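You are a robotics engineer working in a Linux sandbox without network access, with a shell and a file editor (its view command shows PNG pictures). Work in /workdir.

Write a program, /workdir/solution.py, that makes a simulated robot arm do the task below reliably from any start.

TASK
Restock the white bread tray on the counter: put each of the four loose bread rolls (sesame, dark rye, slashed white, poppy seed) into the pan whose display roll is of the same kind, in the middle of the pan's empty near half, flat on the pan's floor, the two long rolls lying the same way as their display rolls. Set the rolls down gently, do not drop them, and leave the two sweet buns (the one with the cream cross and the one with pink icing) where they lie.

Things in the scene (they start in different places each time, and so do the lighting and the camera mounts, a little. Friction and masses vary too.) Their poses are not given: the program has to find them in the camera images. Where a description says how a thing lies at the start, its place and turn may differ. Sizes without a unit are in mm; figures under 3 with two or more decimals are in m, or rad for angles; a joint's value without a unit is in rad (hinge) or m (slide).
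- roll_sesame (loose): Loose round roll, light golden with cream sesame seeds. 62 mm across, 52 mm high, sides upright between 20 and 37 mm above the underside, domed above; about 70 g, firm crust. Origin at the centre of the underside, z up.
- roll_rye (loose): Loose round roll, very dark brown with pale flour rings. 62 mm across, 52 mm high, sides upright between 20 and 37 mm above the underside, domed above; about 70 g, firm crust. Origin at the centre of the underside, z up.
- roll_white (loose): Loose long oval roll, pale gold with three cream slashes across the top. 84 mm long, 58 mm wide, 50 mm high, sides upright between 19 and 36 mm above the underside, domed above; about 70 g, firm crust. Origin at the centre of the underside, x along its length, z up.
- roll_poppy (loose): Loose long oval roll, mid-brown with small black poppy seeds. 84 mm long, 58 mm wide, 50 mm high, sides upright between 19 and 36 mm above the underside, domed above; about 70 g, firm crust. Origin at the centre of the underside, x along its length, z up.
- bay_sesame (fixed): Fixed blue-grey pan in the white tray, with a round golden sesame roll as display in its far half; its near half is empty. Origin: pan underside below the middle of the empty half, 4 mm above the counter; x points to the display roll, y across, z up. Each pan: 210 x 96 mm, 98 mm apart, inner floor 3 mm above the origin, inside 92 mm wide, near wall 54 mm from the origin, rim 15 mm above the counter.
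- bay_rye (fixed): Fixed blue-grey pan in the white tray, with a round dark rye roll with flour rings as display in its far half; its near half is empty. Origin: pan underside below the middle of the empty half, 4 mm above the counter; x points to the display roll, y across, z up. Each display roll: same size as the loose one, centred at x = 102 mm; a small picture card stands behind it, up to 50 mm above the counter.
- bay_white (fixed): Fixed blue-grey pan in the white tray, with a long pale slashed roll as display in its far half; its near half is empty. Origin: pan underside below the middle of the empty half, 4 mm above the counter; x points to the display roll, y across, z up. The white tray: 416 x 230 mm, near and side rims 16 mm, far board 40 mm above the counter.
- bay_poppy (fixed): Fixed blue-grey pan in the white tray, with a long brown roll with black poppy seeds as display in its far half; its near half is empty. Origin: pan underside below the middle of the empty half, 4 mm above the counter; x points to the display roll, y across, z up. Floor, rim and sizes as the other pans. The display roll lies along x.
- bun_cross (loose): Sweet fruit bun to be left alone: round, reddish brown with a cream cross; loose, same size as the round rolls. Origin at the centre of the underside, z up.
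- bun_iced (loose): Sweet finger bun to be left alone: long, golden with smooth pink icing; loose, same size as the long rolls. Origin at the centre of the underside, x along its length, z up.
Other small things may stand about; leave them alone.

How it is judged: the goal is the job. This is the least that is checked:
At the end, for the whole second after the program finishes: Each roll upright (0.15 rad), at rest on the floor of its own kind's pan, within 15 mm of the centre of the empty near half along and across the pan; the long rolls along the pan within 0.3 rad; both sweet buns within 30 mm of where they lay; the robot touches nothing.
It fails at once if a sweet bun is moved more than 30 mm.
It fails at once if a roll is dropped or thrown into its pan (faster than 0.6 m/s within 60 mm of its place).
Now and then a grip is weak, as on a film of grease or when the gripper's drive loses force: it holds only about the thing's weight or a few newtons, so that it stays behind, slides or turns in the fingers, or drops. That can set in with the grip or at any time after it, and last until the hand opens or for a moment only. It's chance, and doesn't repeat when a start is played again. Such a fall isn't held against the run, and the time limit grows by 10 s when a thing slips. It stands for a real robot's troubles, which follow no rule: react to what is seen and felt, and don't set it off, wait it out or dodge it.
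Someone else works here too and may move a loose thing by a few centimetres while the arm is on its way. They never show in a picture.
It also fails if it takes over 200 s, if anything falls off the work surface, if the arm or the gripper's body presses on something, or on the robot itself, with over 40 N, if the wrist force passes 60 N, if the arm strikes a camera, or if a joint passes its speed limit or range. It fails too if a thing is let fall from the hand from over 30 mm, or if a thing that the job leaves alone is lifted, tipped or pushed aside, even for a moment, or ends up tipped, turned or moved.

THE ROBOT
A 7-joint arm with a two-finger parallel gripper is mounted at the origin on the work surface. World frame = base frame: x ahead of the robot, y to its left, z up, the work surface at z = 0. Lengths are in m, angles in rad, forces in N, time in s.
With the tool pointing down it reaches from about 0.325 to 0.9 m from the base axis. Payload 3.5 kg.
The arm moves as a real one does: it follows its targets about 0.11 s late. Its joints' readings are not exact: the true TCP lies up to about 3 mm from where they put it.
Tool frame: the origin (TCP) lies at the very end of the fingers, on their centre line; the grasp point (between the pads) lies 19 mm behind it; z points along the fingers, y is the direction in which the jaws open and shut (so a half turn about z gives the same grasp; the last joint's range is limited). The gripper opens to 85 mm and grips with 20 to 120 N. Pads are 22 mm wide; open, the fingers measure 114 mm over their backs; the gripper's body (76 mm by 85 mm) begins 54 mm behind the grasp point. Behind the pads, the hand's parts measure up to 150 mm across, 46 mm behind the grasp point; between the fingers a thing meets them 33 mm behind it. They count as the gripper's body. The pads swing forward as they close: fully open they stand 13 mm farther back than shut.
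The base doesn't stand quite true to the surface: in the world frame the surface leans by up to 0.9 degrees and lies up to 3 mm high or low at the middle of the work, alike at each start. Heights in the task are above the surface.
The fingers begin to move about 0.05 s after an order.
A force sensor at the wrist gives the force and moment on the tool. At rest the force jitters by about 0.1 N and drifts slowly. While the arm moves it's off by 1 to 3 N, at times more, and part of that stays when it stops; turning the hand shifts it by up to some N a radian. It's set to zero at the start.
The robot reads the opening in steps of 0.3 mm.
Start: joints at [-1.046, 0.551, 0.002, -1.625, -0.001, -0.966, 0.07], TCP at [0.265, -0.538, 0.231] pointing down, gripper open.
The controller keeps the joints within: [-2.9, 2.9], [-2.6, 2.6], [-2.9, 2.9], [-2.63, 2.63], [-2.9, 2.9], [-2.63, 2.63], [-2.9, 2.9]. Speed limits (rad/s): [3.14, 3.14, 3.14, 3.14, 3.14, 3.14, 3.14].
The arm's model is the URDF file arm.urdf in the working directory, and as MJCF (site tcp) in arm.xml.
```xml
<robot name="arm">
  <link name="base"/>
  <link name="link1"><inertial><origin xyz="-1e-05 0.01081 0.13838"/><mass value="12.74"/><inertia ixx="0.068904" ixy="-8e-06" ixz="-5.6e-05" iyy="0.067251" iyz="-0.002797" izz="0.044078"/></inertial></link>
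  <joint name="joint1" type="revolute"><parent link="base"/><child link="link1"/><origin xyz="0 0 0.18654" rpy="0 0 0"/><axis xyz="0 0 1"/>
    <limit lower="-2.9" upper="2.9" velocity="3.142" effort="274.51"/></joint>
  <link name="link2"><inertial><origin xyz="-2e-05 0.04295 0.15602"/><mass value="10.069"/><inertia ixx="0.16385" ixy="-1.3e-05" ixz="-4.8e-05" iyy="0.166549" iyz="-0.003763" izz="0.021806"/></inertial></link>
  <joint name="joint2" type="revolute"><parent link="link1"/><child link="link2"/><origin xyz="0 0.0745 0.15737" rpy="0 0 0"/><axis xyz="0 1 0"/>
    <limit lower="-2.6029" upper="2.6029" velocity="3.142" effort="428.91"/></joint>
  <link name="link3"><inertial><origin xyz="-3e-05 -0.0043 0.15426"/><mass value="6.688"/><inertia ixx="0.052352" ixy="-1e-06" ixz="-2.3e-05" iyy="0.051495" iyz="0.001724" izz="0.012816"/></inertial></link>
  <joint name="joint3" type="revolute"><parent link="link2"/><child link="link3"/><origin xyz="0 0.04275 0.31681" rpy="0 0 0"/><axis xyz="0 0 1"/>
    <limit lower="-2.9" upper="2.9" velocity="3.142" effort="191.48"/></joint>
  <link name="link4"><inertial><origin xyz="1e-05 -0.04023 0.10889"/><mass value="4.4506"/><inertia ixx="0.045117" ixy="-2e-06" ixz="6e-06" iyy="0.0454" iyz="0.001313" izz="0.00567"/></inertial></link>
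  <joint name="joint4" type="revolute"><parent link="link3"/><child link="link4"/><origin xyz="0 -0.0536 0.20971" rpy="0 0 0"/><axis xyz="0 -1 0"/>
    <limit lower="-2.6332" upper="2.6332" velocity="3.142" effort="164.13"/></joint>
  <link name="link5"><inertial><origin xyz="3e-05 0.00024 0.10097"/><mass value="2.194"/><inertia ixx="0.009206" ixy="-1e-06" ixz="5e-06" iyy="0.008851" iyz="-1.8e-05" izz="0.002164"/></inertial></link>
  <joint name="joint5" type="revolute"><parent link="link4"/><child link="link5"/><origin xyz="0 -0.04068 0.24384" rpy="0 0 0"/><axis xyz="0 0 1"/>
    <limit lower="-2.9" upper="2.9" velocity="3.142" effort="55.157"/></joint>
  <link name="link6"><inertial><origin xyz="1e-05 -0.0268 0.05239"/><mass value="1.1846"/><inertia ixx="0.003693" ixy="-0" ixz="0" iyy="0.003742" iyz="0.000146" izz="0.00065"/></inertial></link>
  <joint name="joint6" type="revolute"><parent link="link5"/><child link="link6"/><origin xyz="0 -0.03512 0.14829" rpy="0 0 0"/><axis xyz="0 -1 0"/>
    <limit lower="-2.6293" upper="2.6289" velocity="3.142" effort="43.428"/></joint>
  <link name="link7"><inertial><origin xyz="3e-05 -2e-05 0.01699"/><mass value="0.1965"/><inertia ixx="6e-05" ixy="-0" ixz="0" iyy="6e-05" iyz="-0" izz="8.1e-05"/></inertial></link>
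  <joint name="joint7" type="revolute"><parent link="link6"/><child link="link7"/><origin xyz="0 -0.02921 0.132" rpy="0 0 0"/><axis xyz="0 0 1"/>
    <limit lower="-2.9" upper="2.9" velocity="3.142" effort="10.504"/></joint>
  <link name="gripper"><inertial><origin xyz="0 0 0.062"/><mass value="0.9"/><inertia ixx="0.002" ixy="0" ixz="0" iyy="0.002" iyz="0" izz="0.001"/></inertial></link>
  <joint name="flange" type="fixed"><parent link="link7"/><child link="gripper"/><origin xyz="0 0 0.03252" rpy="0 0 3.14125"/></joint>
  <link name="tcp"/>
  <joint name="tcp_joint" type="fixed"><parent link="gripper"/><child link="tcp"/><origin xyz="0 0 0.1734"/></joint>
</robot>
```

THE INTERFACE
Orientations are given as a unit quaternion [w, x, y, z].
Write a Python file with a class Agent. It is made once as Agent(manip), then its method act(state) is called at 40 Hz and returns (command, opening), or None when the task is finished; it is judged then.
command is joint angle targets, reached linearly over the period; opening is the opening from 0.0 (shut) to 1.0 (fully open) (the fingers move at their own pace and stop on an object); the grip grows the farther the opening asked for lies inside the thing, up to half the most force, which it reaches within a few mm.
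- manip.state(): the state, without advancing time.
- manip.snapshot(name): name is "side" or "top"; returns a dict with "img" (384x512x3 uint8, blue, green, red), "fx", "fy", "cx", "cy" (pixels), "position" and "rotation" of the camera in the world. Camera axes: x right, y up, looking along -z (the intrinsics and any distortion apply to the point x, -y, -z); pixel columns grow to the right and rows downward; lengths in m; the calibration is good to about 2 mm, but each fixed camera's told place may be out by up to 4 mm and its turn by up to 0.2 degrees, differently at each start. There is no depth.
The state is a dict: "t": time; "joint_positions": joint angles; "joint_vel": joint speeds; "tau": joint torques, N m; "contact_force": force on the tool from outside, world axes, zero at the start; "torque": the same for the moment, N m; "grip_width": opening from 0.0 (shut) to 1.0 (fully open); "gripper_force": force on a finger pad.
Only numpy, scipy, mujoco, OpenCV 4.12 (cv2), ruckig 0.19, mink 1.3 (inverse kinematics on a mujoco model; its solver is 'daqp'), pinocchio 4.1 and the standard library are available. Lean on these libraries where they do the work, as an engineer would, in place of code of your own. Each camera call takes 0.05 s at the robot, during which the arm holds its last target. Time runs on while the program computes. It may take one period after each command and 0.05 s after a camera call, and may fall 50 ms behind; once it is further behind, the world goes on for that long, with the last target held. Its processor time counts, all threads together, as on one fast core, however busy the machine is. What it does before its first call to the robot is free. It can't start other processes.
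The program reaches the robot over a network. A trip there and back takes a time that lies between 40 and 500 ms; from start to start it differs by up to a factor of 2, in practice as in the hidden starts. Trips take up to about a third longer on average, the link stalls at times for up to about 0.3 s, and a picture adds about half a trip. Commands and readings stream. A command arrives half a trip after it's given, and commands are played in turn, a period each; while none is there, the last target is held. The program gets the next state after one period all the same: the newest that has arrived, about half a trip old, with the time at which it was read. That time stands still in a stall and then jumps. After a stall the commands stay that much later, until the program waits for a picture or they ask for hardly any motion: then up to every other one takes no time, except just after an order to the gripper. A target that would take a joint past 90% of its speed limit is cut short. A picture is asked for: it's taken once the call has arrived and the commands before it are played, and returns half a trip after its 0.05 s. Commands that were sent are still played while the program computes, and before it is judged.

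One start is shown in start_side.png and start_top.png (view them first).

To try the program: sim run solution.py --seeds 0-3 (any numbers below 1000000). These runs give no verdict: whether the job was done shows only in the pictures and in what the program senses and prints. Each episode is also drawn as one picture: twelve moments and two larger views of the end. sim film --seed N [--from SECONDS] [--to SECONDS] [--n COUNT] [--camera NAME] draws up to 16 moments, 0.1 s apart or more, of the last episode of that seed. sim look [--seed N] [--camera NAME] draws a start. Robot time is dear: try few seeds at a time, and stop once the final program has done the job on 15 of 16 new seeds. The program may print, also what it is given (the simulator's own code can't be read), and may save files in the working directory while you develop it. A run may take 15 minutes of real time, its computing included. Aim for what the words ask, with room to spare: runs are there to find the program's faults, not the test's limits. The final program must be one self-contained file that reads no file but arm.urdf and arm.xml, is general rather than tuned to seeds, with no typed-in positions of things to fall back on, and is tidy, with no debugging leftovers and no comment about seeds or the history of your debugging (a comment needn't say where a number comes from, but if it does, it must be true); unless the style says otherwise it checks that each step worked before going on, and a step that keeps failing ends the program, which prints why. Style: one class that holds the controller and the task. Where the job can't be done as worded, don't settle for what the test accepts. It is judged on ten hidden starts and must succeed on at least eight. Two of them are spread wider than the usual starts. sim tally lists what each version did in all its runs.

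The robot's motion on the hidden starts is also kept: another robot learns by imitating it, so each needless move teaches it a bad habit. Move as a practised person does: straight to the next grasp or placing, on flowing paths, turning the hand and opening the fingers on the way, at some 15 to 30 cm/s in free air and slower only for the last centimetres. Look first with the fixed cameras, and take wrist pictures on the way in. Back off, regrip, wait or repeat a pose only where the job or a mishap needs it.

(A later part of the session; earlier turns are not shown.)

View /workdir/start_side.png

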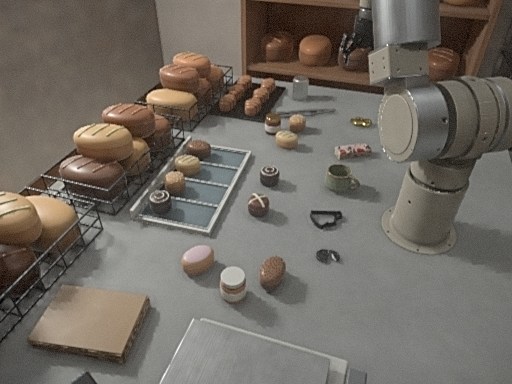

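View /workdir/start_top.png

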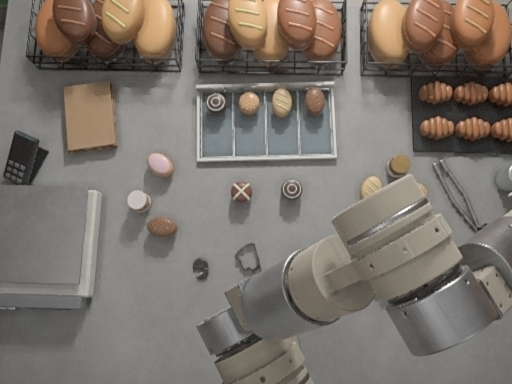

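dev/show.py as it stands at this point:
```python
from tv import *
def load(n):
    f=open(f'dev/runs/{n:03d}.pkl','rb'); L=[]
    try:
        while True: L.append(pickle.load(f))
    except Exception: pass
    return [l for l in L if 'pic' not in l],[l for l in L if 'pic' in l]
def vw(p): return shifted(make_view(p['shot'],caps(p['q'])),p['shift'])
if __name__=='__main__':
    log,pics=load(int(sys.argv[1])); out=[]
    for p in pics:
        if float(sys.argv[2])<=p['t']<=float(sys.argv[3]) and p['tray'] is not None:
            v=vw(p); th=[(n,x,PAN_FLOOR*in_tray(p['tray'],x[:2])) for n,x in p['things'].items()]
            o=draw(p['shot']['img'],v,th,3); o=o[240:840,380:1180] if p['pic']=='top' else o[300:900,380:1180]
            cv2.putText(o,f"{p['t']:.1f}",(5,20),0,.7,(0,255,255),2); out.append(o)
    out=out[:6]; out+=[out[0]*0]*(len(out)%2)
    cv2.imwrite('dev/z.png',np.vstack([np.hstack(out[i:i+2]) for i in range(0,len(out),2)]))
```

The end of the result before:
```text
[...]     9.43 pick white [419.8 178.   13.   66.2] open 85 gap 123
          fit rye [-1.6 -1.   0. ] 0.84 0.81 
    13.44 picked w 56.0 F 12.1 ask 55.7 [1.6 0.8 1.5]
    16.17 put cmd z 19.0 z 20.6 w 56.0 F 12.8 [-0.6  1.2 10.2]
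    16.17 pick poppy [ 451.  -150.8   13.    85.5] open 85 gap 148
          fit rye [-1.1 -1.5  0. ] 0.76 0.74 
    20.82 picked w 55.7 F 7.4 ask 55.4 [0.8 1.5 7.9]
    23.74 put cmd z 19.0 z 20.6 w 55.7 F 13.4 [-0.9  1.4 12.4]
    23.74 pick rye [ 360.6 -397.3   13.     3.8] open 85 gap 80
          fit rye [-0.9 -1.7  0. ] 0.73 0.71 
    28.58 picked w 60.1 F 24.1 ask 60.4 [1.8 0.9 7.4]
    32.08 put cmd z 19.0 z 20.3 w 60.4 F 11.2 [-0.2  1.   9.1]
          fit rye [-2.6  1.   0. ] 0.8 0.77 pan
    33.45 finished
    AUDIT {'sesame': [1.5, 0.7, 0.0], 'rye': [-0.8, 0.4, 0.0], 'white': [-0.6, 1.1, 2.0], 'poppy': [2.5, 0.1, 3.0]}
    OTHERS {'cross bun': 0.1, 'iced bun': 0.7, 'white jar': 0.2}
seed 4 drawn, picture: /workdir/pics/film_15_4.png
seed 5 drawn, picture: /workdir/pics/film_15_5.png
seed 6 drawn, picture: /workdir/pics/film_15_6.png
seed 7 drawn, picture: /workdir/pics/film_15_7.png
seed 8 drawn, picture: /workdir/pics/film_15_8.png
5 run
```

```bash
cd /workdir; python - <<'E'
import sys; sys.path.insert(0,'dev')
from show import *
np.set_printoptions(precision=1,suppress=True,linewidth=200)
log,pics=load(5)
for l in log[-40::2]: print(round(l['t'],2),l['hand'][:3]*1e3,l['tcp'][:3]*1e3,l['contact_force'],l['torque'],round(l['o']*1e3,1),round(l['grip_width']*85,1),round(l['gripper_force'],1))
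out=[]
for p in (pics[0],pics[-1]):
    v=make_view(p['shot'],caps(p['q'])); v=shifted(v,pics[-1]['shift'] if p['pic']=='side' else [q for q in pics if q['pic']=='top'][-1]['shift'])
    o=draw(p['shot']['img'],v,[(n,x,0) for n,x in pics[-1]['things'].items() if n in('poppy','gold jar')],8); c=project(v,above(pics[-1]['things']['poppy'][:2],.03))*8
    out.append(cv2.getRectSubPix(o,(800,800),tuple(c)))
print(pics[-1]['things']['gold jar']*1e3)
cv2.imwrite('dev/z.png',np.hstack(out))
E
sim film --seed 7 --from 29.8 --to 30.7 --n 8
```

View /workdir/dev/z.png

View /workdir/pics/film_15_7.png

```text
29.46 [392.5 152.5  60.9] [398.7 133.3 105.1] [0.  0.5 0.1] [ 0. -0. -0.] 70.0 69.9 0.0
29.48 [392.3 153.3  51. ] [398.7 133.3 105. ] [0.2 0.2 0.1] [ 0. -0.  0.] 70.0 69.9 0.0
29.53 [392.2 153.4  41.3] [398.6 133.3 105. ] [ 0.2  0.2 -0.2] [ 0. -0. -0.] 70.0 69.9 0.0
29.58 [392.2 153.4  32.4] [398.6 133.4 105. ] [ 0.1  0.2 -0.1] [ 0. -0.  0.] 70.0 69.9 0.0
29.65 [392.2 153.4  25.3] [398.6 133.4 105. ] [-0.2 -0.2  0. ] [ 0. -0. -0.] 70.0 69.9 0.0
29.7 [392.2 153.4  20.3] [398.8 133.9 104.6] [ 0.2 -0.1  0.4] [-0. -0. -0.] 70.0 69.9 0.0
29.75 [392.2 153.4  17.3] [398.8 135.2 103.2] [ 0.6 -0.6  0.4] [-0. -0.  0.] 70.0 69.9 0.0
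29.8 [392.2 153.4  15.6] [398.4 137.8 100. ] [-0.2 -0.4  0.3] [-0. -0.  0.] 70.0 69.9 0.0
29.85 [392.2 153.4  14.5] [397.6 141.4  94.6] [-0.1 -0.5  0.1] [-0. -0. -0.] 70.0 69.9 0.0
29.9 [392.2 153.4  13.5] [396.3 145.3  87. ] [ 0.5  0.  -1.1] [ 0. -0. -0.] 70.0 69.9 0.0
29.95 [392.2 153.4  13.1] [394.9 148.9  77.9] [0.1 0.5 1.5] [ 0. -0.  0.] 70.0 69.9 0.0
30.0 [392.2 153.4  13. ] [393.7 151.8  68. ] [0.5 1.1 0.4] [0.1 0.  0. ] 70.0 69.9 0.0
30.05 [392.2 153.4  13. ] [392.8 153.6  57.7] [0.7 2.5 0.1] [ 0.1 -0.   0. ] 55.7 69.9 0.0
30.11 [392.2 153.4  13. ] [392.2 154.2  45.9] [ 0.3  1.5 -0.9] [ 0. -0.  0.] 55.7 69.9 0.0
30.16 [392.2 153.4  13. ] [391.7 154.1  36.3] [ 0.4 -1.4 -0.8] [ 0. -0. -0.] 55.7 69.9 0.0
30.2 [392.2 153.4  13. ] [391.3 153.9  29.2] [ 0.4  0.1 -1. ] [ 0. -0.  0.] 55.7 69.9 0.0
30.25 [392.2 153.4  13. ] [390.8 153.7  22.3] [ 0.8  0.2 -0. ] [ 0. -0. -0.] 55.7 69.9 0.0
30.3 [392.2 153.4  13. ] [390.5 153.6  17.6] [ 0.1 -0.5  0.1] [ 0. -0.  0.] 55.7 69.9 0.0
30.34 [392.2 153.4  13. ] [390.6 153.6  15.4] [-0.5 -0.4  1.3] [0.1 0.  0. ] 55.7 69.9 1.0
30.39 [392.2 153.4  13. ] [391.  153.7  14.6] [-3.6 -0.6 11.6] [0.6 0.3 0.2] 55.7 69.9 5.6
[412.4 234.8   0. ]
picture: /workdir/pics/part_0_7.png
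```

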